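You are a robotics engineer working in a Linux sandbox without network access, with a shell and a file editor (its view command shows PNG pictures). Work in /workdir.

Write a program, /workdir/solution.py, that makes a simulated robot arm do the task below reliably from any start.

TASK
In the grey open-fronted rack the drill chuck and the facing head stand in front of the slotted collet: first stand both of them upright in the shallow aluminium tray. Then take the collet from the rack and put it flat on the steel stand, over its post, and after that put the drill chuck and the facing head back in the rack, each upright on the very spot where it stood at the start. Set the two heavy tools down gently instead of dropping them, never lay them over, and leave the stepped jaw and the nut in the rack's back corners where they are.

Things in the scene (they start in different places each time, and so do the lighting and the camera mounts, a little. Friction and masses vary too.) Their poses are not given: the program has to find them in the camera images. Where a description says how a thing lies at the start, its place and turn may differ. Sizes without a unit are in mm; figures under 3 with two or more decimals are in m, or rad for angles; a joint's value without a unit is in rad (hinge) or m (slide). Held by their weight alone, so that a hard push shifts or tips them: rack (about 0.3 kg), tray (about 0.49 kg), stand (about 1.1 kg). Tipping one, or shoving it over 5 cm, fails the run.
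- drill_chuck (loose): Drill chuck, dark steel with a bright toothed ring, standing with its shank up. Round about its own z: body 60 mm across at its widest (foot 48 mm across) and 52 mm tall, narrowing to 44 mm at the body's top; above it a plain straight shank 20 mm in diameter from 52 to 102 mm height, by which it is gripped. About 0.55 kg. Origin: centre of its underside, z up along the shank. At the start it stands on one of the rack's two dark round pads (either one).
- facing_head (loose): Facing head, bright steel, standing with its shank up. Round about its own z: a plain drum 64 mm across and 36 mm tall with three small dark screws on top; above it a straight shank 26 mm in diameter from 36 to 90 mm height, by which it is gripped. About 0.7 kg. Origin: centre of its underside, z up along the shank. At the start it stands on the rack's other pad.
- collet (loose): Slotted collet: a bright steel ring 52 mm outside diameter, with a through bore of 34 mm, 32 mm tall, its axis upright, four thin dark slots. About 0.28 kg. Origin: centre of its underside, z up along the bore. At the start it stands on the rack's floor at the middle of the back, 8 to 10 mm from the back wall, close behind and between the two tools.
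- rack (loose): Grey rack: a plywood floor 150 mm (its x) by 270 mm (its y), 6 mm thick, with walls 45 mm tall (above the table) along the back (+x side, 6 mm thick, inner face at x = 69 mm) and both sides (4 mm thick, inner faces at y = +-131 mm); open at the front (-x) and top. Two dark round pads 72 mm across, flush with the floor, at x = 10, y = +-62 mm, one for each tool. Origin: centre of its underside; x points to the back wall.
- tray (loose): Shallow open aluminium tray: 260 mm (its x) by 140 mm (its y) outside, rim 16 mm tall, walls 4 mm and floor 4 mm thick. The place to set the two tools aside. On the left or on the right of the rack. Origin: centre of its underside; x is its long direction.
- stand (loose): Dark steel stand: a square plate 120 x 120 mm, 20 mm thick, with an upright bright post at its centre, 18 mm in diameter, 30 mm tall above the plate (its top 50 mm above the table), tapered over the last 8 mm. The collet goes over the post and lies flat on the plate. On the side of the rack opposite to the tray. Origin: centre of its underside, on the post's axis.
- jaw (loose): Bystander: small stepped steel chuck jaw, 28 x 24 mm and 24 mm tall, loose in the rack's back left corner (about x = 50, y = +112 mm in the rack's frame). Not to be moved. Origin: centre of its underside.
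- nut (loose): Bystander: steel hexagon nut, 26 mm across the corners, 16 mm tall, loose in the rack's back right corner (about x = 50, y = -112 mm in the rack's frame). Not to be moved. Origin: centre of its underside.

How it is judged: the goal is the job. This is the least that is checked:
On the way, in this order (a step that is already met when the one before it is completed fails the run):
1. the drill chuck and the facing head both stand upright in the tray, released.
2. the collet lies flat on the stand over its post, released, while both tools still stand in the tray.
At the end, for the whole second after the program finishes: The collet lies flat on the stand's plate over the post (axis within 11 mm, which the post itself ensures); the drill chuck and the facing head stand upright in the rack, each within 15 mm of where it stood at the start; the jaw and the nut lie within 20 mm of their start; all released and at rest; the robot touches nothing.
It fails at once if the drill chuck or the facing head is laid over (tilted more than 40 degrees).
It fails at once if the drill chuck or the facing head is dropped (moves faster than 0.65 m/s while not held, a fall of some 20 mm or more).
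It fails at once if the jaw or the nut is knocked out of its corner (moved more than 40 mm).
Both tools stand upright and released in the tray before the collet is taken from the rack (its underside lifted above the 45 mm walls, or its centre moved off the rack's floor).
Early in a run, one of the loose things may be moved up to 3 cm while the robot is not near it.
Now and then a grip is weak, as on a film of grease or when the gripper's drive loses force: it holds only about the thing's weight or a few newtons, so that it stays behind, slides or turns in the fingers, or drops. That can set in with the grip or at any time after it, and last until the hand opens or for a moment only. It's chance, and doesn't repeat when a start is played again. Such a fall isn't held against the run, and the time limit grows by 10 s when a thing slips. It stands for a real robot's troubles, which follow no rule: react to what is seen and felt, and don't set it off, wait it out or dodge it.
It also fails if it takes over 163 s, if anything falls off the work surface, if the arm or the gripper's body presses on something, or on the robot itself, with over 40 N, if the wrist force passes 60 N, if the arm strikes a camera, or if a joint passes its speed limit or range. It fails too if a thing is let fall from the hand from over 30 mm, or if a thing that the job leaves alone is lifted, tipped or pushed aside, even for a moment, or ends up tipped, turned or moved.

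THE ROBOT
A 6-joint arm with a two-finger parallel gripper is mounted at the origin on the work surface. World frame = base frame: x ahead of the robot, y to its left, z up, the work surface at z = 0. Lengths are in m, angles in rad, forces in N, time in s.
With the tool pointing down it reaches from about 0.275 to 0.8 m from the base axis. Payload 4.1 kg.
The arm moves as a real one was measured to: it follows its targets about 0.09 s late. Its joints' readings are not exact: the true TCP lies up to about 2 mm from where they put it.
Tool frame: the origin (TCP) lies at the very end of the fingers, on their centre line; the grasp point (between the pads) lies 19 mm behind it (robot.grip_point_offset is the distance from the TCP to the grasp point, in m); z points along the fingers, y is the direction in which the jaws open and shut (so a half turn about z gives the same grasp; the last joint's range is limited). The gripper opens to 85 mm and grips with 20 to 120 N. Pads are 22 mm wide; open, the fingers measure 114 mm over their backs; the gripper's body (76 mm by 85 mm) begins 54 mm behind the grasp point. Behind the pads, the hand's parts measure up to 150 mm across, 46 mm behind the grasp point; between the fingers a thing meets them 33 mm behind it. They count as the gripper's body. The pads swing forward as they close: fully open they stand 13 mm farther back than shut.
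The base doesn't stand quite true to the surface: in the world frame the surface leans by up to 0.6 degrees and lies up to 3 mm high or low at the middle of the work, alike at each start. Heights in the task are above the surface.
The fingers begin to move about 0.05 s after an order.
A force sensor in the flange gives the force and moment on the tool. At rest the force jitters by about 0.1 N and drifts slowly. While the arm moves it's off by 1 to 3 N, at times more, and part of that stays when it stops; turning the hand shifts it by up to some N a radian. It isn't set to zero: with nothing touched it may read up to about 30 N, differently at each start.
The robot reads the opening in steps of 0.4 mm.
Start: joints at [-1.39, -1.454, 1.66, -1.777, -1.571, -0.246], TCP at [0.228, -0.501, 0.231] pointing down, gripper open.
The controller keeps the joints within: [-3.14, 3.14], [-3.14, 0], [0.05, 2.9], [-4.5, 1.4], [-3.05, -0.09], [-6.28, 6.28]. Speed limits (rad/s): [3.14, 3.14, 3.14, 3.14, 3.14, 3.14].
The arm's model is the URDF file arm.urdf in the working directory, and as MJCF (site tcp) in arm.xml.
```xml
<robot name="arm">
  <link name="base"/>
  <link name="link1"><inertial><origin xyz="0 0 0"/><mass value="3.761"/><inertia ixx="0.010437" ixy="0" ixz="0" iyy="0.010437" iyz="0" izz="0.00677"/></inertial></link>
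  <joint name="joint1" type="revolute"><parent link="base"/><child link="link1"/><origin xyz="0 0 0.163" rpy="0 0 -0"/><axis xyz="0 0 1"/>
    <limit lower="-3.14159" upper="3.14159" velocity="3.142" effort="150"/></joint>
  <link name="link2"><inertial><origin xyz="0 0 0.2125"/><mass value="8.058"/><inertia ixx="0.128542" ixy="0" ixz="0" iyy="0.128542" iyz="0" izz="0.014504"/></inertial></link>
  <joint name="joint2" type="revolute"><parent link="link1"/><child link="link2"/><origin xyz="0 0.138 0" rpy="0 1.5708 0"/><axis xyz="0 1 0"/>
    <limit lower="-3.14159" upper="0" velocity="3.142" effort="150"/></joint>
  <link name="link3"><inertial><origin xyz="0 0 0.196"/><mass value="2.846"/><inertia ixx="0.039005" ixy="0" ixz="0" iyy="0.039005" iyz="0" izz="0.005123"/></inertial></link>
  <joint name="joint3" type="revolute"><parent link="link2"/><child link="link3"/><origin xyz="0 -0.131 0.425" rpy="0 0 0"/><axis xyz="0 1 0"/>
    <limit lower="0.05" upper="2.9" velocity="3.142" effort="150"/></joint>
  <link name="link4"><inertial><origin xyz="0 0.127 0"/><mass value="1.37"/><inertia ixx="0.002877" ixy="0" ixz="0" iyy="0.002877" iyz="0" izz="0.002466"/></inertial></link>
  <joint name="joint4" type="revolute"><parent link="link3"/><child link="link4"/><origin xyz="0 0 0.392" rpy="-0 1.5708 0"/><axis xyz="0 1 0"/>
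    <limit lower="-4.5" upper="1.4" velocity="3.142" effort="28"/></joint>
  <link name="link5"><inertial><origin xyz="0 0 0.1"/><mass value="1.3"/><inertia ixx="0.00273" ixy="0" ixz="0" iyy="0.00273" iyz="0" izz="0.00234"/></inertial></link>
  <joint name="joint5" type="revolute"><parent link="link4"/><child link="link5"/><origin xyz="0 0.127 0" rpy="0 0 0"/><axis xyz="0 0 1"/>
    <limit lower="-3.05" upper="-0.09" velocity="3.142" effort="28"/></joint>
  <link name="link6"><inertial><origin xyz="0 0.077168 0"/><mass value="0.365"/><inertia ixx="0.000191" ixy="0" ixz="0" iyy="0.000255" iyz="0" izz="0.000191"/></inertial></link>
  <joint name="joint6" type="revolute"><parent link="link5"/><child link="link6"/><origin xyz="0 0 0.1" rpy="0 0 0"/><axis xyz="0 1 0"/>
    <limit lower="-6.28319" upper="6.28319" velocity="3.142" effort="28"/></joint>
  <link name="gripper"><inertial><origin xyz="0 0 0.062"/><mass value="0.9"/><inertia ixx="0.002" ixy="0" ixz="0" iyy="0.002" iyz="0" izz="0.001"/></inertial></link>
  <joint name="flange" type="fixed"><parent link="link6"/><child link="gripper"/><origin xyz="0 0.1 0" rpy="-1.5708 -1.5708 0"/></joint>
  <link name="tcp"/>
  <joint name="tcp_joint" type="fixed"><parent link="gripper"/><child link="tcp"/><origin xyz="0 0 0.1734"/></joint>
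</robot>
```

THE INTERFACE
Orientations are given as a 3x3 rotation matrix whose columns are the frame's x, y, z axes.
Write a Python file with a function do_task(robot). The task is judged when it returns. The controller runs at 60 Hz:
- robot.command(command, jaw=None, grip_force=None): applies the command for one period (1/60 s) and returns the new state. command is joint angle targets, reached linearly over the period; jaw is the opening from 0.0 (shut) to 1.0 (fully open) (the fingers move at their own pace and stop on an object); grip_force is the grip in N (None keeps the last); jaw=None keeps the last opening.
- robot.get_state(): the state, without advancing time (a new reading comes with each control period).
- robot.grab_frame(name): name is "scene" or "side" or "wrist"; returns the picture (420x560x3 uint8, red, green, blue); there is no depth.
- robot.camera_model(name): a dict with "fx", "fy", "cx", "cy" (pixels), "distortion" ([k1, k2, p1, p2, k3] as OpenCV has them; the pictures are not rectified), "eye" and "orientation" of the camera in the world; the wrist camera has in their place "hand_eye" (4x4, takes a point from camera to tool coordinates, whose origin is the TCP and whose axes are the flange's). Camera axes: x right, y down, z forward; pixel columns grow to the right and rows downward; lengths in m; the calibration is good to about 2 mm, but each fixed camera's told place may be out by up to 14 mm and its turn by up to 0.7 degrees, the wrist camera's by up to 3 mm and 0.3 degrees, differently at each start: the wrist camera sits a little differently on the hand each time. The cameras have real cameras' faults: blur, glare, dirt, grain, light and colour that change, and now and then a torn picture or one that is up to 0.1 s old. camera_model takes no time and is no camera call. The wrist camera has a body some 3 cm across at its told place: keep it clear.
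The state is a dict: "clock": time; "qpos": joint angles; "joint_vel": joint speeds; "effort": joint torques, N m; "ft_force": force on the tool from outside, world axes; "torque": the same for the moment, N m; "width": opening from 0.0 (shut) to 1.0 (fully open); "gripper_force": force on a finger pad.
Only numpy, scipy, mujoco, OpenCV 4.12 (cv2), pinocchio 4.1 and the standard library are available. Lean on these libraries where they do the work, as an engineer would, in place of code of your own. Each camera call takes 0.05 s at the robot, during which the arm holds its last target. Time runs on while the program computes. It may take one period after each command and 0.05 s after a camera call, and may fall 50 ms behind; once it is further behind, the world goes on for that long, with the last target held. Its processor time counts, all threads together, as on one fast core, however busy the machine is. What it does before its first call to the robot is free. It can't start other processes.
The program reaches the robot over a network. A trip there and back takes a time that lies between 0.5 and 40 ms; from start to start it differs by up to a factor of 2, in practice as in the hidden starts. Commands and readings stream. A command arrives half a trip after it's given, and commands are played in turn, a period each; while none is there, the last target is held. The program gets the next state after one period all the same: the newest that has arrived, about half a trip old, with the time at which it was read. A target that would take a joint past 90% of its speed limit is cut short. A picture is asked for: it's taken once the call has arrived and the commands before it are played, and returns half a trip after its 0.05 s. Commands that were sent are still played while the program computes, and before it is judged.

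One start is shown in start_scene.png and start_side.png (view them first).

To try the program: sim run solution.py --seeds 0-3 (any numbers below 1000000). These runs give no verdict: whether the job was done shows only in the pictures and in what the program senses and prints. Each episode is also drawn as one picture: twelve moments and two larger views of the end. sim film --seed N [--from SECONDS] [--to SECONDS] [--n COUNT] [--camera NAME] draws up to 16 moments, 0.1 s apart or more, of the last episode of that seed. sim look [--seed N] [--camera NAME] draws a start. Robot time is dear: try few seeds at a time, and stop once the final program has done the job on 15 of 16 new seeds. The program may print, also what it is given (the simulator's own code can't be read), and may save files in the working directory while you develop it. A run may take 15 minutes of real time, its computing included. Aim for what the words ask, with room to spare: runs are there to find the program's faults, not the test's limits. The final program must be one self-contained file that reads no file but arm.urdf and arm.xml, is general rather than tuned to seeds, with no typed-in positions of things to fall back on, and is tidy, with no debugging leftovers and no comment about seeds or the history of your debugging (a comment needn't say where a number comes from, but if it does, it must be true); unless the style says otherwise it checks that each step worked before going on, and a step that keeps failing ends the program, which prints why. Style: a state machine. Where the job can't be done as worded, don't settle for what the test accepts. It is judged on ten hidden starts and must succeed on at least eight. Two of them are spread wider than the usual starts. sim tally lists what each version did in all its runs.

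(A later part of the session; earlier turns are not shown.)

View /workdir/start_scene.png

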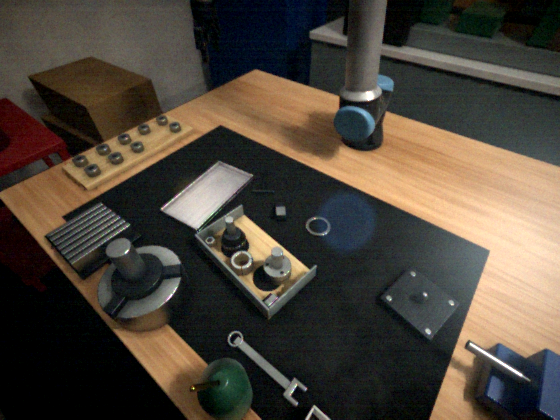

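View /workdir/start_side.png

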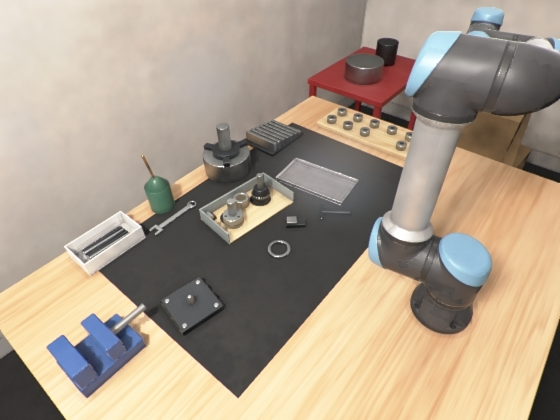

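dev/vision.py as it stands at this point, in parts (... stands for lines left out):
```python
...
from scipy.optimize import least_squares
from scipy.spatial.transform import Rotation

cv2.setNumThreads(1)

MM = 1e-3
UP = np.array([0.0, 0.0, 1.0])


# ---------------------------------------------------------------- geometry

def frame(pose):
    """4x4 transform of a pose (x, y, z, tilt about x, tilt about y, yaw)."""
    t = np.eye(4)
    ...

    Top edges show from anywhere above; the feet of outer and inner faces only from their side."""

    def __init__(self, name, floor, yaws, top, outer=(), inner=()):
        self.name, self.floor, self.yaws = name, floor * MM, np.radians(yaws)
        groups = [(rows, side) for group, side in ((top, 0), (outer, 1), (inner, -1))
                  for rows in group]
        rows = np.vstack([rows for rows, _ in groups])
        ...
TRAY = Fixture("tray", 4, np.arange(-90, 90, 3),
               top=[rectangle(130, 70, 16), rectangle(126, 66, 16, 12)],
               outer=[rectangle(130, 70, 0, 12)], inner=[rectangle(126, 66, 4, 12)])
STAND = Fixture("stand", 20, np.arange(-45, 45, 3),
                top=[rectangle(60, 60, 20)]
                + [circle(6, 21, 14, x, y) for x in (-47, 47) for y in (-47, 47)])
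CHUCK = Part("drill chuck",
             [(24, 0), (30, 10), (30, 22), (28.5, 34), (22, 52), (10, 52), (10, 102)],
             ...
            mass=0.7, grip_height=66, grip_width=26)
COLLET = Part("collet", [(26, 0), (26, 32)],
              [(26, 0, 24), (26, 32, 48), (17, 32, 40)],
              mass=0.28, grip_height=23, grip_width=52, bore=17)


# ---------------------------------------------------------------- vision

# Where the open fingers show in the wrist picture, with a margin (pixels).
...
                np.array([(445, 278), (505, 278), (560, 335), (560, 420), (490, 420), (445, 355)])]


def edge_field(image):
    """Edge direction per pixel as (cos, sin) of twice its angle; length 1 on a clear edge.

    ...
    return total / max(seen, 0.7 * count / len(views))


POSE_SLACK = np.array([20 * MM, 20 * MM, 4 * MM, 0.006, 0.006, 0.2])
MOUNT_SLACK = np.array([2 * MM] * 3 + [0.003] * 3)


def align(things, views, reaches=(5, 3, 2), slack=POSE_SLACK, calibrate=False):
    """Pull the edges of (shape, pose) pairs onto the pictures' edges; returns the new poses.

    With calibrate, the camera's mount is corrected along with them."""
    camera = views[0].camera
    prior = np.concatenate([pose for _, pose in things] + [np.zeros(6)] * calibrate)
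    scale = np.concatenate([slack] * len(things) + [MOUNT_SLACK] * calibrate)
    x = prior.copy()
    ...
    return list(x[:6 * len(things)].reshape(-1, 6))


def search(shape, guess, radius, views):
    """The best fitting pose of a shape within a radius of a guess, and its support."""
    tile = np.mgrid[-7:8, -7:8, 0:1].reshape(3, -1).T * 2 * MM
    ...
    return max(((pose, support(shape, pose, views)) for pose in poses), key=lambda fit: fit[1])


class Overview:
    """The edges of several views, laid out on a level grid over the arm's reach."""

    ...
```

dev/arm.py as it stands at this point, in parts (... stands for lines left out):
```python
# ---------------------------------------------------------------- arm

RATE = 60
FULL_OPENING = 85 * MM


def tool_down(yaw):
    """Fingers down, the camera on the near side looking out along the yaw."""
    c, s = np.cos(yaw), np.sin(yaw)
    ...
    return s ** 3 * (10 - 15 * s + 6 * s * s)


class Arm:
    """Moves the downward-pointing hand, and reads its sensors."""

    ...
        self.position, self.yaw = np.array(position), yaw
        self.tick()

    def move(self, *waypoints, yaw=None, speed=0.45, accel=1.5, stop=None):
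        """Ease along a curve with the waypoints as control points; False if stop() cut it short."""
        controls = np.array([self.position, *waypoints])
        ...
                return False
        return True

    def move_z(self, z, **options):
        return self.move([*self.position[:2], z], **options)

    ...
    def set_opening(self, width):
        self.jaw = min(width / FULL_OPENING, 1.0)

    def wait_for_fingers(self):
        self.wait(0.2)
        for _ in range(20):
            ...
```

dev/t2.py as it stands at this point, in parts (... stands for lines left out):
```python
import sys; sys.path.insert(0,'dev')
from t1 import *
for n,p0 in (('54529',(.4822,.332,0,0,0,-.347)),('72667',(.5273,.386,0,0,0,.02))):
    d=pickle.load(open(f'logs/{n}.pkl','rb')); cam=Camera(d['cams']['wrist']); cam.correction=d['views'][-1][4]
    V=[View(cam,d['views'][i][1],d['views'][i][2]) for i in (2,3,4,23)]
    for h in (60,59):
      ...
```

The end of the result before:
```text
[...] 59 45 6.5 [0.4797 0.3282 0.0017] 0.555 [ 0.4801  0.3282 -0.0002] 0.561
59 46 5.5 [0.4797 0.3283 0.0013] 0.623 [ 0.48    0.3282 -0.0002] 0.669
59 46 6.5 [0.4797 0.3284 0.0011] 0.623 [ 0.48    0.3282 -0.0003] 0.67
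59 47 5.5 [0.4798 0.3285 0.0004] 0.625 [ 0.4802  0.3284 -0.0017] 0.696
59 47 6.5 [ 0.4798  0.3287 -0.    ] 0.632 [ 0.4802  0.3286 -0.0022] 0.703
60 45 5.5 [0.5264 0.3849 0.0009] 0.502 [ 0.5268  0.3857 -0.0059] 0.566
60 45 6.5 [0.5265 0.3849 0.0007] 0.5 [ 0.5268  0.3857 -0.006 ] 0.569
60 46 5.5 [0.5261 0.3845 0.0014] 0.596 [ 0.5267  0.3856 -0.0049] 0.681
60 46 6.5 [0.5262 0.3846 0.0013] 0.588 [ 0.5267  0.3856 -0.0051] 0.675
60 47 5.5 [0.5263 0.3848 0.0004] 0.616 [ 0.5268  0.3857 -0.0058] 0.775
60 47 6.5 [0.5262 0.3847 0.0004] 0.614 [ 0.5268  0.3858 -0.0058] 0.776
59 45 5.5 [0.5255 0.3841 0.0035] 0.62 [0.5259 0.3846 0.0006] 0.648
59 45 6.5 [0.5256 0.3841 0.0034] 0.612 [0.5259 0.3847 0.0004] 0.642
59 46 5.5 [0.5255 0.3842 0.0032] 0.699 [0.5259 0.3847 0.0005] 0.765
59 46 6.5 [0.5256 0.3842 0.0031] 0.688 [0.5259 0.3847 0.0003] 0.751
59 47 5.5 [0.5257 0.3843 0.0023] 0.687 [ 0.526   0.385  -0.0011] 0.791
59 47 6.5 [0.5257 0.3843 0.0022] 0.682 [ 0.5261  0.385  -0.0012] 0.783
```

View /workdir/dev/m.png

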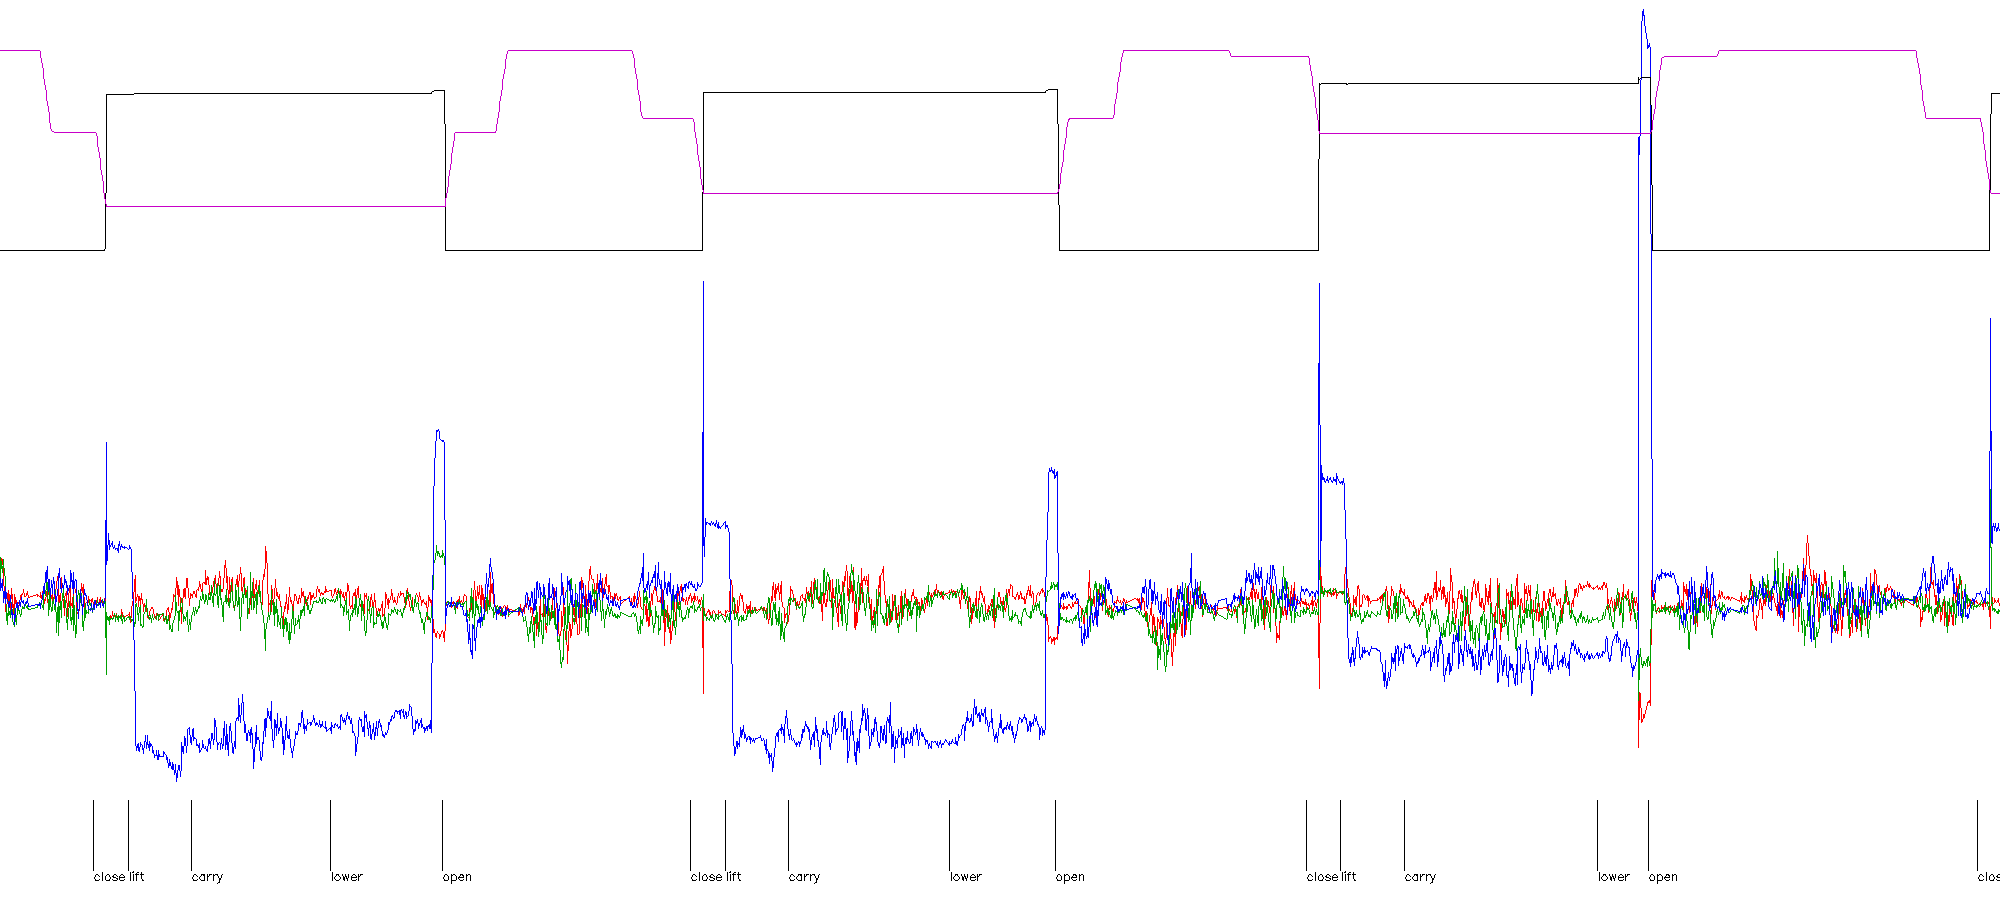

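```bash
cd /workdir; python3 - <<'E'
s=open('dev/vision.py').read()
s=s[s.index('cv2.setNumThreads'):]
s=s.replace("top=[rectangle(60, 60, 20)]","top=[rectangle(58.5, 58.5, 20)]").replace("for x in (-47, 47) for y in (-47, 47)","for x in (-46, 46) for y in (-46, 46)")
s=s.replace("grip_height=23","grip_height=25")
s=s.replace("def __init__(self, name, floor, yaws, top, outer=(), inner=()):","def __init__(self, name, half_size, floor, yaws, top, outer=(), inner=()):")
s=s.replace("        groups = [","        self.half_size = np.array(half_size) * MM\n        groups = [")
s=s.replace('"rack", 6','"rack", (75, 135), 6').replace('"tray", 4','"tray", (130, 70), 4').replace('"stand", 20','"stand", (60, 60), 20')
s=s.replace('''UP = np.array([0.0, 0.0, 1.0])
''','''UP = np.array([0.0, 0.0, 1.0])


class Failure(Exception):
    """The job cannot go on; the message says why."""
''')
s=s.replace('''POSE_SLACK = np.array([20 * MM, 20 * MM, 4 * MM, 0.006, 0.006, 0.2])
MOUNT_SLACK = np.array([2 * MM] * 3 + [0.003] * 3)
''','''# How far a fit may stray from its first guess, for each of the six pose figures.
ON_TABLE = np.array([20 * MM, 20 * MM, 3 * MM, 0.002, 0.002, 0.2])
ON_FLOOR = np.array([20 * MM, 20 * MM, 0.3 * MM, 0.002, 0.002, 1e-3])
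LEANING = np.array([20 * MM, 20 * MM, 2 * MM, 0.1, 0.1, 1e-3])
IN_HAND = np.array([1 * MM, 2 * MM, 2 * MM, 0.002, 0.02, 1e-3])
MOUNT = np.array([1.5 * MM, 1.5 * MM, 0.1 * MM, 0.003, 0.003, 0.003])
''')
s=s.replace("slack=POSE_SLACK","slack=ON_TABLE").replace("MOUNT_SLACK","MOUNT")
a=s.index('def search('); b=s.index('class Overview')
s=s[:a]+'''def scan(shape, pose, shifts, views):
    """The best score among shifted copies of a pose, and that copy."""
    scores = 0.0
    for view in views:
        points, _, normals = view.outline(shape, pose + upright(shifts.mean(axis=0)))
        pixels = view.project(apply(frame(pose), points) + shifts[:, None])
        scores += np.einsum("knc,nc->k", sample(view.soft_field, pixels), doubled(normals))
    return scores.max(), pose + upright(shifts[scores.argmax()])


def best_fit(shape, scored, views, slack):
    """Refine the best few (score, pose) pairs; returns the winner's pose and support."""
    scored = sorted(scored, key=lambda item: -item[0])[:3]
    poses = [align([(shape, pose)], views, slack=slack)[0] for _, pose in scored]
    return max(((pose, support(shape, pose, views)) for pose in poses), key=lambda fit: fit[1])


def sweep(shape, guess, half_size, views, yaw=0.0):
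    """Scored poses, one for each 30 mm tile of a rectangle about a guess."""
    tile = np.mgrid[-7:8, -7:8, 0:1].reshape(3, -1).T * 2 * MM
    nx, ny = np.ceil(np.array(half_size) / (30 * MM) - 0.5).astype(int)
    turn = frame(upright((0, 0, 0), yaw))
    scored = []
    for centre in np.mgrid[-nx:nx + 1, -ny:ny + 1, 0:1].reshape(3, -1).T * 30 * MM:
        shifts = centre + tile
        shifts = shifts[(np.abs(shifts[:, :2]) <= half_size).all(axis=1)]
        if len(shifts):
            scored.append(scan(shape, guess, apply(turn, shifts), views))
    return scored


def fit_near(shape, guess, views, radius=40 * MM):
    slack = ON_TABLE if isinstance(shape, Fixture) else ON_FLOOR
    turns = np.radians([-6, -3, 0, 3, 6]) if isinstance(shape, Fixture) else [0.0]
    scored = [item for turn in turns
              for item in sweep(shape, guess + upright((0, 0, 0), turn), (radius, radius), views)]
    return best_fit(shape, scored, views, slack)


def fit_in_hand(part, view, grasp_point):
    """The pose of a part that may have slid or swung between the pads, and its support."""
    shifts = np.mgrid[-5:6, 0:1, -46:6].reshape(3, -1).T * MM
    scored = []
    for swing in np.arange(-3, 4) * 0.1:
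        pose = np.array([0, 0, 0, 0, swing, 0])
        pose[:3] = grasp_point - part.grip_height * frame(pose)[:3, 2]
        score, pose = scan(part, pose, shifts, [view])
        scored.append((score * (1 - 0.5 * abs(swing)), pose))
    return best_fit(part, scored, [view], IN_HAND)


'''+s[b:]
s=s.replace('''def edge_field(image):''','''def closed_fingers(camera, width):
    """Where the fingers show when they hold something of a width."""
    to_camera = np.linalg.inv(camera.hand_eye @ frame(camera.correction))
    outlines = []
    for side in (-1, 1):
        corners = [(x, side * (width / 2 + y), z) for x in (-12 * MM, 12 * MM)
                   for y, z in ((0, 0), (12 * MM, 0), (0, -0.06), (20 * MM, -0.06))]
        outlines.append(cv2.convexHull(camera.pixels(apply(to_camera, np.array(corners))).astype(int)))
    return outlines


def edge_field(image):''')
open('dev/vision.py','w').write(s)

s=open('dev/arm.py').read()
a=s.index('    def move(self'); b=s.index('    def move_z')
s=s[:a]+'''    def move(self, *waypoints, yaw=None, speed=0.6, accel=1.8, stop=None):
        """Ease along the curve that the waypoints control; False if stop() cut it short."""
        controls = np.array([self.position, *waypoints])
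        start_yaw = self.yaw
        turn = 0.0 if yaw is None else yaw - self.yaw
        swing = bearing(controls[-1]) - bearing(controls[0])
        angle = max(abs(turn - swing), abs(swing))
        length = np.linalg.norm(np.diff(curve(controls), axis=0), axis=1).sum()
        seconds = max(1.875 * length / speed, np.sqrt(5.8 * length / accel),
                      1.875 * angle / 2.2, np.sqrt(5.8 * angle / 8))
        shares = ease(np.linspace(0, 1, int(seconds * RATE) + 2)[1:])
        for position, share in zip(curve(controls, shares), shares):
            self.step(position, start_yaw + share * turn)
            if stop and stop():
                return False
        return True

'''+s[b:]
s=s.replace('''class Arm:''','''def curve(controls, shares=np.linspace(0, 1, 40)):
    """Points on a Bezier curve."""
    return BPoly(np.array(controls)[:, None], [0, 1])(shares)


class Arm:''')
a=s.index('    def wait_for_fingers')
s=s[:a]+'''    def move_fingers(self, width, slowly_to):
        """Open or close, slowly at first so as not to jolt the part, and wait for the fingers."""
        for opening in np.linspace(self.width, slowly_to, int(abs(slowly_to - self.width) / 0.7e-3)):
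            self.set_opening(opening)
            self.tick()
        self.set_opening(width)
        self.wait(0.1)
        for _ in range(20):
            before = self.width
            self.wait(0.1)
            if abs(self.width - before) < 0.5 * MM:
                return

    def hover(self, target, height, yaw):
        """Look at a target from above it, with the fingers opened out of the way."""
        if self.position[2] < TRAVEL_HEIGHT - MM:
            self.move_z(TRAVEL_HEIGHT, speed=0.4)
        self.set_opening(FULL_OPENING)
        goal = np.array([target[0], target[1], height])
        middle = (self.position + goal) / 2
        bulge = (gap(self.position, (0, 0)) + gap(goal, (0, 0))) - 2 * gap(middle, (0, 0))
        self.move(middle + bulge * heading(bearing(middle)), goal, yaw=yaw)
        self.wait(0.3)
        picture = np.median([self.robot.grab_frame("wrist") for _ in range(3)], axis=0)
        self.tick()
        return View(self.camera, picture, self.tool)

    def look_in_hand(self):
        """A view in the hand's own frame: origin at the TCP, z up, y along the jaws' travel."""
        tool = np.eye(4)
        tool[:3, :3] = tool_down(0.0)
        picture = self.robot.grab_frame("wrist")
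        return View(self.camera, picture, tool, closed_fingers(self.camera, self.width))
'''
s=s.replace("FULL_OPENING = 85 * MM\n","FULL_OPENING = 85 * MM\nGRIP_FORCE = 80.0\nTRAVEL_HEIGHT = 0.17  # of the empty hand, well above the tools\n")
open('dev/arm.py','w').write(s)
E
cat > dev/head.py <<'E'
"""Set two tools aside in a tray, put a collet on its stand, and return the tools to their rack.

Things are found by fitting their edges to wrist-camera pictures. Every transfer runs through the
states of Job: find, grasp, lift, carry, set down, verify. Parts are set down by feel, and are
watched in the hand, so that one that slips is gripped anew.
"""
from collections import Counter, deque, namedtuple
from enum import Enum, auto
from itertools import product

import cv2
import mujoco
import numpy as np
from scipy.interpolate import BPoly
from scipy.optimize import least_squares
from scipy.spatial.distance import cdist
from scipy.spatial.transform import Rotation

E
cat > dev/task.py <<'E'


# ---------------------------------------------------------------- the job

SEEN = 0.28                 # least support for a thing to count as found
WALL_HEIGHT = 45 * MM
CARRY_HEIGHT = 60 * MM      # of a part's underside above the table
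TRAY_SLOT = 56 * MM         # from the tray's centre to each tool's place
BYSTANDERS = np.array([(50, 112, 30), (50, -112, 22)]) * MM  # their tops, in the rack's frame
SLIP_LIMIT = 4 * MM
MAX_TRIES = 5

# Put a part on a fixture, at a spot in the fixture's frame, to within a tolerance.
Transfer = namedtuple("Transfer", "part fixture spot tolerance")


class State(Enum):
    SURVEY = auto()
    INSPECT_RACK = auto()
    FIND_TARGET = auto()
    FIND_PART = auto()
    GRASP = auto()
    LIFT = auto()
    CARRY = auto()
    SET_DOWN = auto()
    PUT_BACK = auto()
    VERIFY = auto()
    RECOVER = auto()
    FINAL_CHECK = auto()
    DONE = auto()


class Job:
    """The state machine: each state is a method that returns the next state."""

    def __init__(self, robot):
        self.arm = Arm(robot)
        self.grasp_point = robot.grip_point_offset * UP
        self.poses = {}         # of the fixtures and parts, in the world
        self.transfers = deque()
        self.tries = Counter()
        self.target_known = set()
        self.gripped = None     # the part's pose in the hand when the fingers closed
        self.hanging = None     # and when it was last looked at

    def run(self):
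        state = State.SURVEY
        while state is not State.DONE:
            state = getattr(self, state.name.lower())()

    # ---- what is known

    @property
    def transfer(self):
        return self.transfers[0]

    @property
    def part(self):
        return self.transfer.part

    @property
    def target(self):
        return self.on_floor(self.transfer.fixture, self.transfer.spot)

    @property
    def rack_yaw(self):
        return self.poses[RACK][5]

    def level_frame(self, fixture):
        return frame(upright(self.poses[fixture][:3], self.poses[fixture][5]))

    def on_floor(self, fixture, spot):
        return apply(self.level_frame(fixture), np.array([spot[0], spot[1], fixture.floor]))

    def spot_on(self, fixture, position):
        return apply(np.linalg.inv(self.level_frame(fixture)), position[:3])[:2]

    def fixture_under(self, position):
        return next((f for f in FIXTURES
                     if (np.abs(self.spot_on(f, position)) < f.half_size).all()), None)

    def table_height(self, position):
        weights = [1 / (gap(self.poses[f], position) + 0.01) ** 2 for f in FIXTURES]
        return np.average([self.poses[f][2] for f in FIXTURES], weights=weights)

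    def floor_height(self, position):
        fixture = self.fixture_under(position)
        return self.poses[fixture][2] + fixture.floor if fixture else self.table_height(position)

    def report(self, message):
        print(f"[{self.arm.state['clock']:5.1f} s] {message}")

    def retry(self, state, reason):
        """Go on in another state after a setback, unless this step has had too many."""
        self.report(reason)
        self.tries[len(self.transfers)] += 1
        if self.tries[len(self.transfers)] >= MAX_TRIES:
            raise Failure(f"{reason}; gave up after {MAX_TRIES} tries at this step")
        return state

    def other_side(self):
        """A turn of the hand that gives a fresh view on each new try."""
        return (0.0, 0.8, -0.8)[self.tries[len(self.transfers)] % 3]

    # ---- finding things

    def survey(self):
        """Sweep the camera over the bench and find the rack, the tray and the stand."""
        reach, height = 0.50 + 0.04 * self.other_side(), 0.34
        views = [self.arm.hover(reach * heading(b), height, b) for b in (-0.78, -0.27, 0.27, 0.78)]
        overview = Overview(views)
        fits = [[best_fit(f, [(0, pose)], views, ON_TABLE) for pose in overview.candidates(f, 5)]
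                for f in FIXTURES]
        layouts = [(rack, tray, stand) for rack, tray, stand in product(*fits)
                   if min(gap(rack[0], tray[0]), gap(rack[0], stand[0])) > 0.17
                   and (tray[0][1] - rack[0][1]) * (stand[0][1] - rack[0][1]) < 0]
        layout = max(layouts, key=lambda fits: sum(score for _, score in fits), default=None)
        mark(('survey', layout))
        if layout is None or min(score for _, score in layout) < SEEN:
            return self.retry(State.SURVEY, "cannot make out the rack, the tray and the stand")
        self.poses.update((f, pose) for f, (pose, _) in zip(FIXTURES, layout))
        return State.INSPECT_RACK

    def inspect_rack(self):
        """View the rack from three sides: find its parts, true the camera, plan the transfers."""
        views = [self.arm.hover(self.poses[RACK], height, self.rack_yaw + turn)
                 for turn, height in ((1.3, 0.24), (0.0, 0.21), (-1.3, 0.24))]
        self.poses[RACK], score = fit_near(RACK, self.poses[RACK], views)
        self.poses[RACK], = align([(RACK, self.poses[RACK])], views, calibrate=True)
        middle = upright(self.on_floor(RACK, (0, 0)))
        fits = {part: best_fit(part, sweep(part, middle, RACK.half_size - 20 * MM, views,
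                                           self.rack_yaw), views, ON_FLOOR) for part in PARTS}
        mark(('inspect', score, [f[1] for f in fits.values()]))
        apart = all(gap(fits[a][0], fits[b][0]) > 0.8 * (a.radius + b.radius)
                    for a, b in combinations(PARTS, 2))
        if not apart or min(score, fits[CHUCK][1], fits[HEAD][1], fits[COLLET][1]) < SEEN:
            return self.retry(State.INSPECT_RACK, "cannot make out the parts in the rack")
        things = [(RACK, self.poses[RACK])] + [(part, fits[part][0]) for part in PARTS]
        self.poses.update(zip((RACK, *PARTS), align(things, views, calibrate=True)))
        for part in PARTS:
            self.poses[part] = upright(self.on_floor(RACK, self.spot_on(RACK, self.poses[part])))
        self.plan()
        return State.FIND_TARGET

    def plan(self):
        """The tool nearer the tray goes first and returns last, so neither passes the other."""
        near, far = sorted((CHUCK, HEAD), key=lambda tool: gap(self.poses[tool], self.poses[TRAY]))
        crossing = self.wall_crossing(self.poses[TRAY])
        slots = sorted(((-TRAY_SLOT, 0.0), (TRAY_SLOT, 0.0)),
                       key=lambda slot: -gap(self.on_floor(TRAY, slot), crossing))
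        self.transfers.extend([
            Transfer(near, TRAY, slots[0], 20 * MM),
            Transfer(far, TRAY, slots[1], 20 * MM),
            Transfer(COLLET, STAND, (0.0, 0.0), 11 * MM),
            Transfer(far, RACK, self.spot_on(RACK, self.poses[far]), 6 * MM),
            Transfer(near, RACK, self.spot_on(RACK, self.poses[near]), 6 * MM)])
        self.end_state = list(self.transfers)[2:]
        mark(('plan', [(t.part.name, t.spot) for t in self.transfers], self.spot_on(RACK, self.poses[COLLET]), self.arm.camera.correction))

    def find_target(self):
        """Take a close look at the fixture that the part goes to, as it may have been moved."""
        fixture = self.transfer.fixture
        if fixture not in self.target_known:
            pose = self.poses[fixture]
            view = self.arm.hover(pose, 0.19 if fixture is STAND else 0.24,
                                  self.rack_yaw + self.other_side())
            pose, score = fit_near(fixture, pose, [view])
            mark(('target', fixture.name, pose - self.poses[fixture], score))
            if score < SEEN:
                return self.retry(State.FIND_TARGET, f"cannot see the {fixture.name}")
            self.poses[fixture] = pose
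            self.target_known.add(fixture)
        return State.FIND_PART

    def locate(self, part, guess, radius):
        """Look for a standing part near a guess, from a second side if need be."""
        views = []
        for turn in (0.0, 0.9):
            views.append(self.arm.hover(guess, TRAVEL_HEIGHT + 10 * MM, self.rack_yaw + turn))
            pose, score = fit_near(part, guess, views, radius)
            mark(('locate', part.name, pose[:3] - guess[:3], score))
            if score > SEEN:
                self.poses[part] = upright((*pose[:2], self.floor_height(pose)))
                return views[0]
        return None

    def find_part(self):
        view = self.locate(self.part, self.poses[self.part], 36 * MM)
        if view is None:
            return self.retry(State.RECOVER, f"the {self.part.name} is not where it was")
        if self.part is COLLET and self.fixture_under(self.poses[COLLET]) is RACK:
            pose, score = fit_near(RACK, self.poses[RACK], [view], 14 * MM)
            mark(('rack', pose - self.poses[RACK], score))
            if score > SEEN:
                self.target_known.add(RACK)
                if gap(pose, self.poses[RACK]) > 3 * MM:
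                    self.poses[RACK] = pose
        return State.GRASP

    def recover(self):
        """Search widely for a part that was lost; it may have come to lean on something."""
        part, guess = self.part, self.poses[self.part]
        self.target_known.clear()
        views = [self.arm.hover(guess, 0.22, self.rack_yaw + turn + self.other_side())
                 for turn in (-0.6, 0.6)]
        floors = {round(self.floor_height(guess[:3] + 0.08 * heading(a)), 2) for a in range(6)}
        scored = [item for z in floors | {round(self.floor_height(guess), 2)}
                  for item in sweep(part, upright((*guess[:2], z)), (0.13, 0.13), views)
                  if all(gap(item[1], self.poses[p]) > p.radius for p in PARTS if p is not part)]
        pose, score = best_fit(part, scored, views, LEANING)
        mark(('recover', pose, guess, score))
        if score < SEEN:
            return self.retry(State.RECOVER, f"cannot find the {part.name} standing anywhere near")
        self.poses[part] = upright((*pose[:2], self.floor_height(pose)))
        return State.VERIFY if self.in_place(self.transfer) else State.FIND_TARGET

    # ---- handling a part

    def obstacles(self):
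        """Rows of (x, y, top, radius) for what stands around."""
        rows = [(*self.poses[p][:2], self.poses[p][2] + z, r)
                for p in PARTS if p is not self.part for r, z in p.outline]
        rows += [(*top, 18 * MM) for top in apply(self.level_frame(RACK), BYSTANDERS)]
        rows += [(*self.poses[STAND][:2], self.poses[STAND][2] + 50 * MM, 9 * MM)]
        for fixture in (RACK, TRAY):
            rows += [(*p, 0.0) for p in apply(self.level_frame(fixture), fixture.points)]
        return np.array(rows)

    def grasp_yaw(self, tcp):
        """The turn of the hand nearest the rack's that leaves the open fingers room."""
        rows = self.obstacles()
        rows = rows[rows[:, 2] > tcp[2] - 3 * MM]
        across = self.part.grip_width / 2 + np.array([15, 25]) * MM

        def room(yaw):
            fingers = tcp + np.outer(np.r_[across, -across], heading(yaw + np.pi / 2))
            return np.min(cdist(rows[:, :2], fingers[:, :2]) - rows[:, 3:], initial=24 * MM)

        return max(self.rack_yaw + np.radians([0, 20, -20, 40, -40, 60, -60, 90]), key=room)

    def holding(self):
        return abs(self.arm.width - self.part.grip_width) < 6 * MM

    def look_at_part(self):
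        """Update how the part hangs in the hand; returns how far its underside has moved."""
        pose, score = fit_in_hand(self.part, self.arm.look_in_hand(), self.grasp_point)
        mark(('hand', pose, score, self.arm.force(4) - self.unloaded, self.arm.state['gripper_force']))
        if score > SEEN:
            self.hanging = pose
        return np.linalg.norm(self.hanging[:3] - self.gripped[:3])

    def underside(self):
        """Where the held part's underside is, in the world."""
        return apply(frame(upright(self.arm.position, self.arm.yaw)), self.hanging[:3])

    def let_go(self):
        width = self.part.grip_width
        self.arm.move_fingers(width + 24 * MM, slowly_to=width + 4 * MM)

    def lost(self):
        self.poses[self.part] = upright((*self.arm.tool[:2, 3], self.floor_height(self.arm.position)))
        self.arm.wait(0.2)
        self.let_go()
        return self.retry(State.RECOVER, f"the {self.part.name} slipped out of the fingers")

    def grasp(self):
        arm, part = self.arm, self.part
        tcp = apply(frame(self.poses[part]), part.grip_height * UP) - self.grasp_point
        arm.set_opening(part.grip_width + 30 * MM)
        arm.move(tcp + (part.height - part.grip_height + 45 * MM) * UP, yaw=self.grasp_yaw(tcp))
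        level = arm.force(10)[2]
        if not arm.move(tcp, speed=0.1, stop=lambda: arm.force()[2] - level > 8):
            return self.retry(State.FIND_PART, f"touched something on the way to the {part.name}")
        arm.wait(0.15)
        self.unloaded = arm.force(5)
        arm.move_fingers(0.0, slowly_to=part.grip_width - 4 * MM)
        if not self.holding():
            self.let_go()
            return self.retry(State.FIND_PART, f"missed the {part.name}")
        self.gripped = self.hanging = upright(self.grasp_point - part.grip_height * UP)
        if self.look_at_part() < 2 * SLIP_LIMIT:
            self.gripped = self.hanging
        self.hanging = self.gripped
        return State.LIFT

    def lift(self):
        """Raise the part a little, then to carrying height, checking that it comes along."""
        arm, start = self.arm, self.arm.position[2]
        for rise in (10 * MM, self.table_height(arm.position) + CARRY_HEIGHT - self.poses[self.part][2]):
            arm.move_z(start + rise, speed=0.15, accel=0.5, stop=lambda: not self.holding())
            arm.wait(0.15)
            if not self.holding():
                return self.lost()
            if self.look_at_part() > SLIP_LIMIT:
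                return self.retry(State.PUT_BACK, f"the {self.part.name} is sliding in the fingers")
        return State.CARRY

    def wall_crossing(self, outside):
        """Where to cross the rack's side wall: near its front, away from the jaw and the nut."""
        return self.on_floor(RACK, (-40 * MM, np.sign(self.spot_on(RACK, outside)[1]) * 0.135))

    def route(self, start, goal):
        """Level control points from start to goal that keep the part off the standing tools."""
        ends = [self.fixture_under(p) is RACK for p in (start, goal)]
        vias = [(start + goal) / 2]
        if ends[0] != ends[1]:
            vias.insert(0, self.wall_crossing(goal if ends[0] else start))
        vias += [(start + goal) / 2 + 0.15 * heading(a) for a in np.arange(8) * np.pi / 4]
        others = [self.poses[tool][:2] for tool in (CHUCK, HEAD) if tool is not self.part]

        def room(via):
            return min(cdist(curve([start, via, via, goal])[:, :2], others).min(),
                       self.part.radius + HEAD.radius + 15 * MM)

        via = max(vias, key=room)
        return [np.array([p[0], p[1], self.arm.position[2]]) for p in (via, via, goal)]

    def carry(self):
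        arm = self.arm
        offset = self.underside() - arm.position
        arm.move(*self.route(arm.position, self.target - offset), speed=0.3, accel=0.7,
                 stop=lambda: not self.holding())
        return State.SET_DOWN if self.holding() else self.lost()

    def lower_onto(self, place):
        """Lower the part by feel; returns how far above the place its underside stopped."""
        arm = self.arm
        self.look_at_part()
        arm.move(arm.position + (place - self.underside()) * (1, 1, 0), speed=0.1, accel=0.7)
        level = arm.force(8)[2]
        down = arm.position[2] + place[2] - self.underside()[2]

        def landed():
            return arm.force()[2] - level > self.part.weight + 2 or not self.holding()

        if arm.move_z(min(down + 7 * MM, arm.position[2]), speed=0.07, accel=0.6, stop=landed):
            arm.creep_down(down - 7 * MM, 12 * MM, landed)
        arm.wait(0.1)
        if self.holding():
            self.look_at_part()
        mark(('lower', self.underside() - place))
        return self.underside()[2] - place[2]

    def set_down(self):
        arm, above = self.arm, self.arm.position[2]
        height = self.lower_onto(self.target)
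        if not self.holding():
            return self.lost()
        if height > 8 * MM:
            arm.move_z(above, speed=0.15, accel=0.5)
            offset = self.underside() - arm.position
            arm.move(*self.route(arm.position, self.poses[self.part][:3] - offset),
                     speed=0.3, accel=0.7, stop=lambda: not self.holding())
            self.target_known.clear()
            return self.retry(State.PUT_BACK, f"the {self.part.name} met something above its place")
        self.let_go()
        self.poses[self.part] = upright(self.target)
        return State.VERIFY

    def put_back(self):
        """Stand the part where it was picked up, to begin the transfer again."""
        if self.holding():
            self.lower_onto(self.poses[self.part][:3])
        if not self.holding():
            return self.lost()
        self.let_go()
        return State.FIND_TARGET

    # ---- checking

    def in_place(self, transfer):
        target = self.on_floor(transfer.fixture, transfer.spot)
        return gap(self.poses[transfer.part], target) < transfer.tolerance

    def verify(self):
        part, fixture = self.transfer[:2]
        if self.locate(part, self.poses[part], 20 * MM) is None:
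            return self.retry(State.RECOVER, f"the {part.name} is not standing where it was put")
        if not self.in_place(self.transfer):
            return self.retry(State.FIND_TARGET, f"the {part.name} stands off its place")
        self.report(f"the {part.name} is in its place on the {fixture.name}, "
                    f"{gap(self.poses[part], self.target) / MM:.1f} mm off")
        self.transfers.popleft()
        return State.FIND_TARGET if self.transfers else State.FINAL_CHECK

    def final_check(self):
        """Look everything over once more, and redo what has been disturbed."""
        for transfer in self.end_state[-2::-1]:
            part = transfer.part
            if self.locate(part, self.poses[part], 20 * MM) is None or not self.in_place(transfer):
                self.transfers.append(transfer)
                return self.retry(State.FIND_TARGET, f"the {part.name} has left its place")
        return State.DONE


def do_task(robot):
    job = Job(robot)
    try:
        job.run()
        job.report("done")
    except Failure as failure:
        job.report(f"stopped: {failure}")
E
sed -i 's/^from itertools import product/from itertools import combinations, product/' dev/head.py
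python3 - <<'E'
s=open('/workdir/dev/vision.py').read()
s=s.replace("grip_width=52, bore=17)\n","grip_width=52, bore=17)\nFIXTURES = (RACK, TRAY, STAND)\nPARTS = (CHUCK, HEAD, COLLET)\n")
open('/workdir/dev/vision.py','w').write(s)
E
cat > dev/build.sh <<'E'
cd /workdir; cat dev/head.py dev/vision.py dev/arm.py dev/task.py > dev/full.py; cat dev/full.py dev/shim.py > dev/run.py; grep -v '^ *mark(' dev/full.py > solution.py
E
cat > dev/marks.py <<'E'
import pickle,sys,numpy as np
np.set_printoptions(precision=4,suppress=True,linewidth=170,legacy='1.25')
for n in sys.argv[1:]:
    print('==',n)
    for t,m in pickle.load(open(f'logs/{n}.pkl','rb'))['marks']: print('%.1f'%t,*[round(x,3) if isinstance(x,float) else x for x in m])
E
sh dev/build.sh; sim run dev/run.py --seeds 4-5 | tee o.txt; python3 dev/marks.py $(grep LOG o.txt | awk '{print $2}')
```

```text
seed 4: ran (94.77 s, 5.08 s of it while the program computed)
  peaks (forces smoothed over 0.04 s; joint_speed as a share of its limit): {'wrist_N': 11.37, 'joint_speed': 0.68}
  printed:
    [ 32.8 s] the facing head is in its place on the tray, 1.1 mm off
    [ 47.2 s] the drill chuck is in its place on the tray, 1.9 mm off
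    [ 62.4 s] the collet is in its place on the stand, 2.4 mm off
    [ 77.2 s] the drill chuck is in its place on the rack, 0.9 mm off
    [ 90.7 s] the facing head is in its place on the rack, 2.2 mm off
    [ 93.3 s] done
    LOG 39361
seed 5: ran (119.59 s, 5.12 s of it while the program computed)
  peaks (forces smoothed over 0.04 s; joint_speed as a share of its limit): {'wrist_N': 12.7, 'joint_speed': 0.68}
  printed:
    [ 31.2 s] the facing head met something above its place
    [ 47.6 s] the facing head is in its place on the tray, 0.9 mm off
    [ 59.5 s] the drill chuck is in its place on the tray, 4.4 mm off
    [ 77.3 s] the collet is in its place on the stand, 0.4 mm off
    [ 85.0 s] the drill chuck is sliding in the fingers
    [ 93.3 s] the drill chuck is sliding in the fingers
    [101.6 s] the drill chuck is sliding in the fingers
    [109.8 s] the drill chuck is sliding in the fingers
    [118.1 s] the drill chuck is sliding in the fingers
    [118.1 s] stopped: the drill chuck is sliding in the fingers; gave up after 5 tries at this step
    LOG 88241
seed 4 drawn, picture: /workdir/pics/film_7_4.png
seed 5 drawn, picture: /workdir/pics/film_7_5.png
2 run
== 39361
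7.6 survey ((array([ 0.6091,  0.1158,  0.0013,  0.0039, -0.0005, -0.0831]), 0.6549725794035248), (array([ 0.4804, -0.3448, -0.0037, -0.0011, -0.0002, -0.1187]), 0.35538500751989915), (array([ 0.4964,  0.4324, -0.0012,  0.0017, -0.0008, -0.0193]), 0.5703641698945436))
15.9 inspect 0.755 [0.5460559127191102, 0.48569114178481043, 0.46363417973731436]
15.9 plan [('facing head', (-0.056, 0.0)), ('drill chuck', (0.056, 0.0)), ('collet', (0.0, 0.0)), ('drill chuck', array([-0.0221,  0.0741])), ('facing head', array([ 0.0125, -0.0643]))] [-0.0171 -0.0025] [-0.0005 -0.0001 -0.      0.0012  0.0006  0.0003]
19.6 target tray [-0.0013  0.0017 -0.0022  0.0001 -0.0001 -0.0032] 0.744
21.5 locate facing head [ 0.0002  0.0003 -0.0001] 0.451
24.4 hand [ 0.0002  0.0003 -0.047   0.0002 -0.0077 -0.    ] 0.448 [-1.4297  0.7322  3.5386] 78.108
25.0 hand [ 0.0008  0.0004 -0.0499 -0.     -0.0061 -0.    ] 0.503 [ 0.2122  0.3756 -8.6916] 78.765
25.9 hand [ 0.0006  0.0002 -0.0498 -0.0003 -0.0037 -0.    ] 0.483 [ 0.7619  0.3461 -7.6822] 78.764
28.7 hand [ 0.001   0.0005 -0.0498 -0.0002 -0.0106  0.    ] 0.501 [ 0.3212  0.4387 -7.4495] 78.779
30.9 hand [ 0.001   0.0006 -0.0499 -0.0004 -0.0099  0.    ] 0.498 [-1.9023  2.9664  9.697 ] 80.68
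30.9 lower [ 0.      0.     -0.0006]
32.8 locate facing head [-0.0011 -0.0003 -0.0001] 0.47
35.1 locate drill chuck [0.0003 0.0005 0.    ] 0.528
38.0 hand [-0.0009  0.0002 -0.0605  0.      0.0034 -0.    ] 0.353 [-1.1203  0.0906  1.8897] 77.876
38.5 hand [-0.0008 -0.     -0.0605 -0.      0.002  -0.    ] 0.358 [ 0.4798 -0.0798 -7.5106] 78.261
39.4 hand [-0.0012 -0.0001 -0.0602 -0.0004  0.0084  0.    ] 0.396 [-0.2742 -0.1081 -7.5793] 78.273
42.9 hand [-0.0015  0.0004 -0.0647 -0.0005  0.054  -0.    ] 0.479 [ 0.3823  0.4039 -6.8706] 78.327
45.3 hand [-0.0009  0.0003 -0.0599 -0.0001  0.0006  0.    ] 0.418 [-2.8879  1.0081  6.9475] 79.815
45.3 lower [ 0.0006 -0.0002  0.0028]
47.2 locate drill chuck [ 0.0019 -0.0003  0.    ] 0.465
50.3 target stand [-0.0005 -0.001   0.0041  0.     -0.0005  0.003 ] 0.704
51.9 locate collet [ 0.001   0.0001 -0.    ] 0.456
51.9 rack [-0.0002  0.0002 -0.0002 -0.0007 -0.0009  0.0005] 0.808
54.8 hand [ 0.0022  0.0009 -0.011   0.0001 -0.025  -0.    ] 0.524 [-2.8117 -0.0637  9.6123] 81.09
55.3 hand [ 0.002   0.0008 -0.0109  0.0002 -0.0223 -0.    ] 0.519 [ 0.4075 -0.367  -3.3199] 83.206
56.3 hand [ 0.0017  0.0009 -0.0112  0.0001 -0.0103 -0.    ] 0.527 [ 0.7303 -0.1508 -3.7416] 83.216
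58.4 hand [ 0.002   0.0006 -0.0108  0.0001 -0.0177 -0.    ] 0.611 [ 0.403  -0.5946 -3.6573] 83.216
60.4 hand [ 0.0021  0.0006 -0.011   0.0001 -0.0176  0.    ] 0.636 [-2.0893 -1.6301  8.334 ] 84.274
60.4 lower [ 0.0001  0.     -0.006 ]
62.4 locate collet [-0.0022 -0.001  -0.0003] 0.627
65.5 locate drill chuck [ 0.0001 -0.     -0.    ] 0.472
68.4 hand [-0.0014  0.0001 -0.0568 -0.0003 -0.0008  0.    ] 0.401 [-1.3607 -0.4343  3.0079] 77.877
68.9 hand [-0.0013  0.0001 -0.0572 -0.0003  0.0005 -0.    ] 0.422 [-1.1814  0.0779 -7.6853] 78.287
69.9 hand [-0.0013  0.0001 -0.0576 -0.0003  0.004  -0.    ] 0.469 [-0.2159  0.5144 -6.8323] 78.287
73.3 hand [-0.0015 -0.0002 -0.0576 -0.0001  0.0098 -0.    ] 0.401 [-0.384   0.6584 -7.372 ] 78.343
75.3 hand [-0.0023  0.0004 -0.0621 -0.0003  0.0622 -0.    ] 0.366 [-4.3992 -0.7884  8.0713] 79.755
75.3 lower [-0.0007  0.0006 -0.0047]
77.2 locate drill chuck [ 0.0009 -0.0002  0.    ] 0.533
79.5 locate facing head [-0.0001 -0.0001 -0.0001] 0.482
82.4 hand [ 0.0013  0.0006 -0.0476 -0.0003 -0.0075  0.    ] 0.483 [-1.3167  0.7133  4.9797] 78.052
83.0 hand [ 0.0012  0.0006 -0.0478 -0.0003 -0.0043  0.    ] 0.46 [-0.2538  0.5432 -7.13  ] 78.755
83.9 hand [ 0.0012  0.0004 -0.0471 -0.0002 -0.0117  0.    ] 0.485 [-0.3185  0.5696 -7.9709] 78.752
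86.7 hand [ 0.0008  0.0006 -0.0475  0.0002 -0.0011  0.    ] 0.478 [ 0.0449  0.6488 -7.7152] 78.755
88.8 hand [ 0.0007  0.0002 -0.0457  0.0002 -0.0018 -0.    ] 0.411 [-3.5179  0.688   7.8039] 80.285
88.8 lower [-0.0001 -0.0004 -0.001 ]
90.7 locate facing head [-0.0019 -0.001  -0.0001] 0.466
91.9 locate drill chuck [ 0. -0.  0.] 0.533
93.3 locate collet [-0.0001  0.0002 -0.0003] 0.622
== 88241
7.5 survey ((array([ 0.6116,  0.1429,  0.0024,  0.0007, -0.0018,  0.1061]), 0.7364405570295958), (array([ 0.475 ,  0.4177, -0.0006, -0.0005, -0.0006, -0.1625]), 0.5395562776542503), (array([ 0.4392, -0.4079, -0.0024, -0.001 , -0.0004, -0.2654]), 0.6625383630862085))
15.8 inspect 0.623 [0.5188124022215698, 0.48871935144485257, 0.45276260609063695]
15.8 plan [('facing head', (-0.056, 0.0)), ('drill chuck', (0.056, 0.0)), ('collet', (0.0, 0.0)), ('drill chuck', array([-0.0167, -0.066 ])), ('facing head', array([-0.0056,  0.0728]))] [0.0333 0.0037] [-0.0012  0.001   0.     -0.001  -0.0005  0.0003]
18.6 target tray [ 0.0045 -0.0003 -0.0026 -0.0003 -0.0015 -0.007 ] 0.652
20.1 locate facing head [ 0.0005  0.0005 -0.0002] 0.421
23.0 hand [ 0.0011  0.0004 -0.0495  0.0001  0.0065  0.    ] 0.34 [-1.926   0.218   3.6018] 78.126
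23.5 hand [ 0.0014  0.0003 -0.05   -0.0003 -0.0008  0.    ] 0.361 [-0.2766 -0.1737 -8.826 ] 78.889
24.5 hand [ 0.0014  0.0004 -0.0501 -0.0007 -0.0045  0.    ] 0.408 [-0.4277  0.3026 -9.3519] 78.884
26.3 hand [ 0.0077  0.0013 -0.0697 -0.0001 -0.202   0.    ] 0.341 [-0.6848  0.8965 -8.7994] 78.894
28.7 hand [ 0.0012  0.0006 -0.0507  0.0001  0.0044 -0.    ] 0.386 [-0.7002  0.1093 -8.1526] 78.894
28.7 lower [-0.0064 -0.0014  0.012 ]
31.2 hand [ 0.0014  0.0003 -0.0497 -0.0007 -0.0068 -0.    ] 0.413 [-0.4734 -0.2163 -8.3629] 78.899
33.5 hand [ 0.0012  0.0004 -0.0498  0.      0.0068 -0.    ] 0.337 [-3.9306 -1.185   8.3487] 80.572
33.5 lower [-0.0002  0.     -0.0029]
36.0 target tray [-0.0005  0.0006 -0.0017 -0.0014 -0.0008 -0.0068] 0.635
37.6 locate facing head [-0.0011 -0.0005 -0.0001] 0.416
40.4 hand [ 0.0012  0.0003 -0.0499 -0.0001  0.0082  0.    ] 0.345 [-1.8877 -0.3409  3.6246] 78.133
41.0 hand [ 0.0013  0.0003 -0.0499 -0.0002 -0.0018  0.    ] 0.364 [-0.1484 -0.4476 -8.5946] 78.888
41.9 hand [ 0.0012  0.0004 -0.05   -0.0007 -0.0027 -0.    ] 0.41 [ 0.0977  0.1166 -9.189 ] 78.882
43.8 hand [ 0.0014  0.0007 -0.051   0.0002  0.0063  0.    ] 0.336 [-0.173   0.3092 -9.0292] 78.894
45.7 hand [ 0.0011  0.0006 -0.0507 -0.      0.0075  0.    ] 0.371 [-1.6669 -1.978   7.2206] 80.475
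45.7 lower [-0.0003 -0.0001  0.0029]
47.6 locate facing head [ 0.0009  0.0001 -0.    ] 0.369
49.4 locate drill chuck [-0.0002  0.0001 -0.    ] 0.557
52.2 hand [-0.0001  0.0003 -0.0618 -0.0003  0.0045 -0.    ] 0.284 [-1.3402  0.6808  2.8414] 77.881
52.7 hand [-0.0004  0.0001 -0.0619 -0.0004  0.0076  0.    ] 0.27 [-0.6788  0.5414 -5.1089] 78.127
53.7 hand [-0.0007 -0.0001 -0.061  -0.0003  0.0044  0.    ] 0.418 [-0.7341  0.6788 -4.4043] 78.123
55.9 hand [-0.0008  0.     -0.0619 -0.0001  0.0159 -0.    ] 0.323 [-0.5988  0.3517 -4.563 ] 78.13
57.6 hand [-0.0008 -0.0001 -0.0617 -0.0002  0.0145 -0.    ] 0.293 [-2.3029 -0.5065  8.6988] 79.306
57.6 lower [-0.     -0.0001  0.0062]
59.5 locate drill chuck [0.0043 0.0009 0.0001] 0.375
62.7 target stand [ 0.0009 -0.0015 -0.0011  0.0002  0.0001  0.0028] 0.717
65.2 locate collet [-0.0001  0.0005 -0.0001] 0.395
65.2 rack [ 0.0002  0.0003 -0.0004 -0.     -0.001  -0.0004] 0.85
68.0 hand [ 0.0021  0.0008 -0.0101 -0.0001 -0.0074 -0.    ] 0.405 [-1.6124 -0.2116  6.7531] 81.43
68.6 hand [ 0.0023  0.0007 -0.0103 -0.     -0.0182  0.    ] 0.443 [-1.5248  0.2403 -3.9527] 83.03
69.5 hand [ 0.0026  0.0011 -0.0107 -0.0001 -0.0171 -0.    ] 0.411 [ 0.3266 -0.8839 -4.7865] 83.036
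73.3 hand [ 0.0003  0.0004 -0.0082  0.      0.0109 -0.    ] 0.529 [ 0.673   0.5629 -3.3595] 83.018
75.4 hand [ 0.0005  0.0004 -0.0083  0.      0.0082 -0.    ] 0.56 [-2.1732  2.6912 11.9147] 84.525
75.4 lower [ 0.0001  0.     -0.0017]
77.3 locate collet [ 0.     -0.0004 -0.0002] 0.592
80.6 locate drill chuck [-0.0004  0.0001  0.0001] 0.392
83.5 hand [-0.0046  0.0001 -0.0606  0.0003  0.0835  0.    ] 0.234 [-1.8095 -1.2635  7.1802] 77.963
84.0 hand [-0.004   0.0004 -0.0646  0.      0.0949  0.    ] 0.236 [-0.6779  0.197  -5.1795] 78.274
85.0 hand [-0.0038  0.0001 -0.055   0.      0.0202 -0.    ] 0.31 [-0.093  -0.1139 -5.0935] 78.274
85.0 hand [-0.0037  0.0001 -0.0548  0.0001  0.0165 -0.    ] 0.306 [-0.093  -0.1139 -5.0935] 78.274
87.0 hand [ 0.0048 -0.0004 -0.0764 -0.     -0.0931  0.    ] 0.229 [-2.1914 -1.2036  8.9572] 80.014
87.0 lower [0.     0.     0.0054]
88.9 locate drill chuck [0.0037 0.0042 0.0001] 0.371
91.8 hand [-0.0045  0.0001 -0.0618 -0.0001  0.0869  0.    ] 0.244 [-0.8441 -1.5077  7.496 ] 77.922
92.3 hand [-0.0047 -0.     -0.0607  0.      0.0865  0.    ] 0.251 [-0.2618 -0.4708 -5.524 ] 78.252
93.3 hand [-0.0039  0.0002 -0.0548 -0.0001  0.016  -0.    ] 0.306 [-0.0587 -0.0507 -5.6658] 78.252
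93.3 hand [-0.0039  0.0002 -0.055  -0.      0.0172 -0.    ] 0.304 [-0.0587 -0.0507 -5.6658] 78.252
95.3 hand [-0.0047 -0.0001 -0.0609 -0.      0.0859  0.    ] 0.232 [-2.4719 -1.2028  8.0263] 79.839
95.3 lower [0.     0.     0.0054]
97.2 locate drill chuck [0.0037 0.0035 0.0001] 0.38
100.0 hand [-0.0045 -0.     -0.0607  0.0001  0.0801  0.    ] 0.236 [-0.4097 -0.9612  7.9213] 77.941
100.6 hand [-0.0046 -0.     -0.0609 -0.0001  0.0832  0.    ] 0.245 [-0.2455  0.8739 -4.796 ] 78.273
101.6 hand [-0.004   0.0001 -0.0549  0.      0.0185  0.    ] 0.308 [-0.3064 -0.0469 -5.2687] 78.273
101.6 hand [-0.0038  0.0002 -0.0548 -0.0002  0.015  -0.    ] 0.302 [-0.3064 -0.0469 -5.2687] 78.273
103.6 hand [-0.0045  0.     -0.0613 -0.0001  0.0845  0.    ] 0.231 [-1.8423 -0.2848  7.6573] 79.937
103.6 lower [0.     0.     0.0056]
105.5 locate drill chuck [0.0036 0.0036 0.0001] 0.376
108.3 hand [-0.0044  0.0001 -0.0622 -0.0001  0.0904  0.    ] 0.235 [-0.6661 -1.2124  7.3198] 77.979
108.9 hand [-0.0044 -0.0001 -0.0615 -0.0001  0.0849  0.    ] 0.247 [ 0.1304  0.4113 -5.0123] 78.291
109.8 hand [-0.0043  0.0001 -0.0549 -0.0002  0.0244  0.    ] 0.31 [ 0.1     0.2402 -4.9204] 78.291
109.8 hand [-0.0043  0.0001 -0.055  -0.0002  0.0248 -0.    ] 0.306 [ 0.1     0.2402 -4.9204] 78.291
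111.9 hand [-0.0043  0.0002 -0.0626 -0.0001  0.0879  0.    ] 0.232 [-1.9898 -0.2397  8.509 ] 80.009
111.9 lower [0.     0.     0.0054]
113.7 locate drill chuck [0.0039 0.0039 0.0001] 0.353
116.6 hand [-0.0045 -0.     -0.0611 -0.0001  0.0872  0.    ] 0.217 [-0.4823 -1.3924  8.4113] 77.904
117.2 hand [ 0.0048 -0.0007 -0.0762  0.     -0.0954 -0.    ] 0.219 [-0.5151  0.3023 -4.9305] 78.289
118.1 hand [-0.0039  0.0002 -0.055  -0.0003  0.0212  0.    ] 0.305 [ 0.7027  0.2755 -6.2578] 78.29
```

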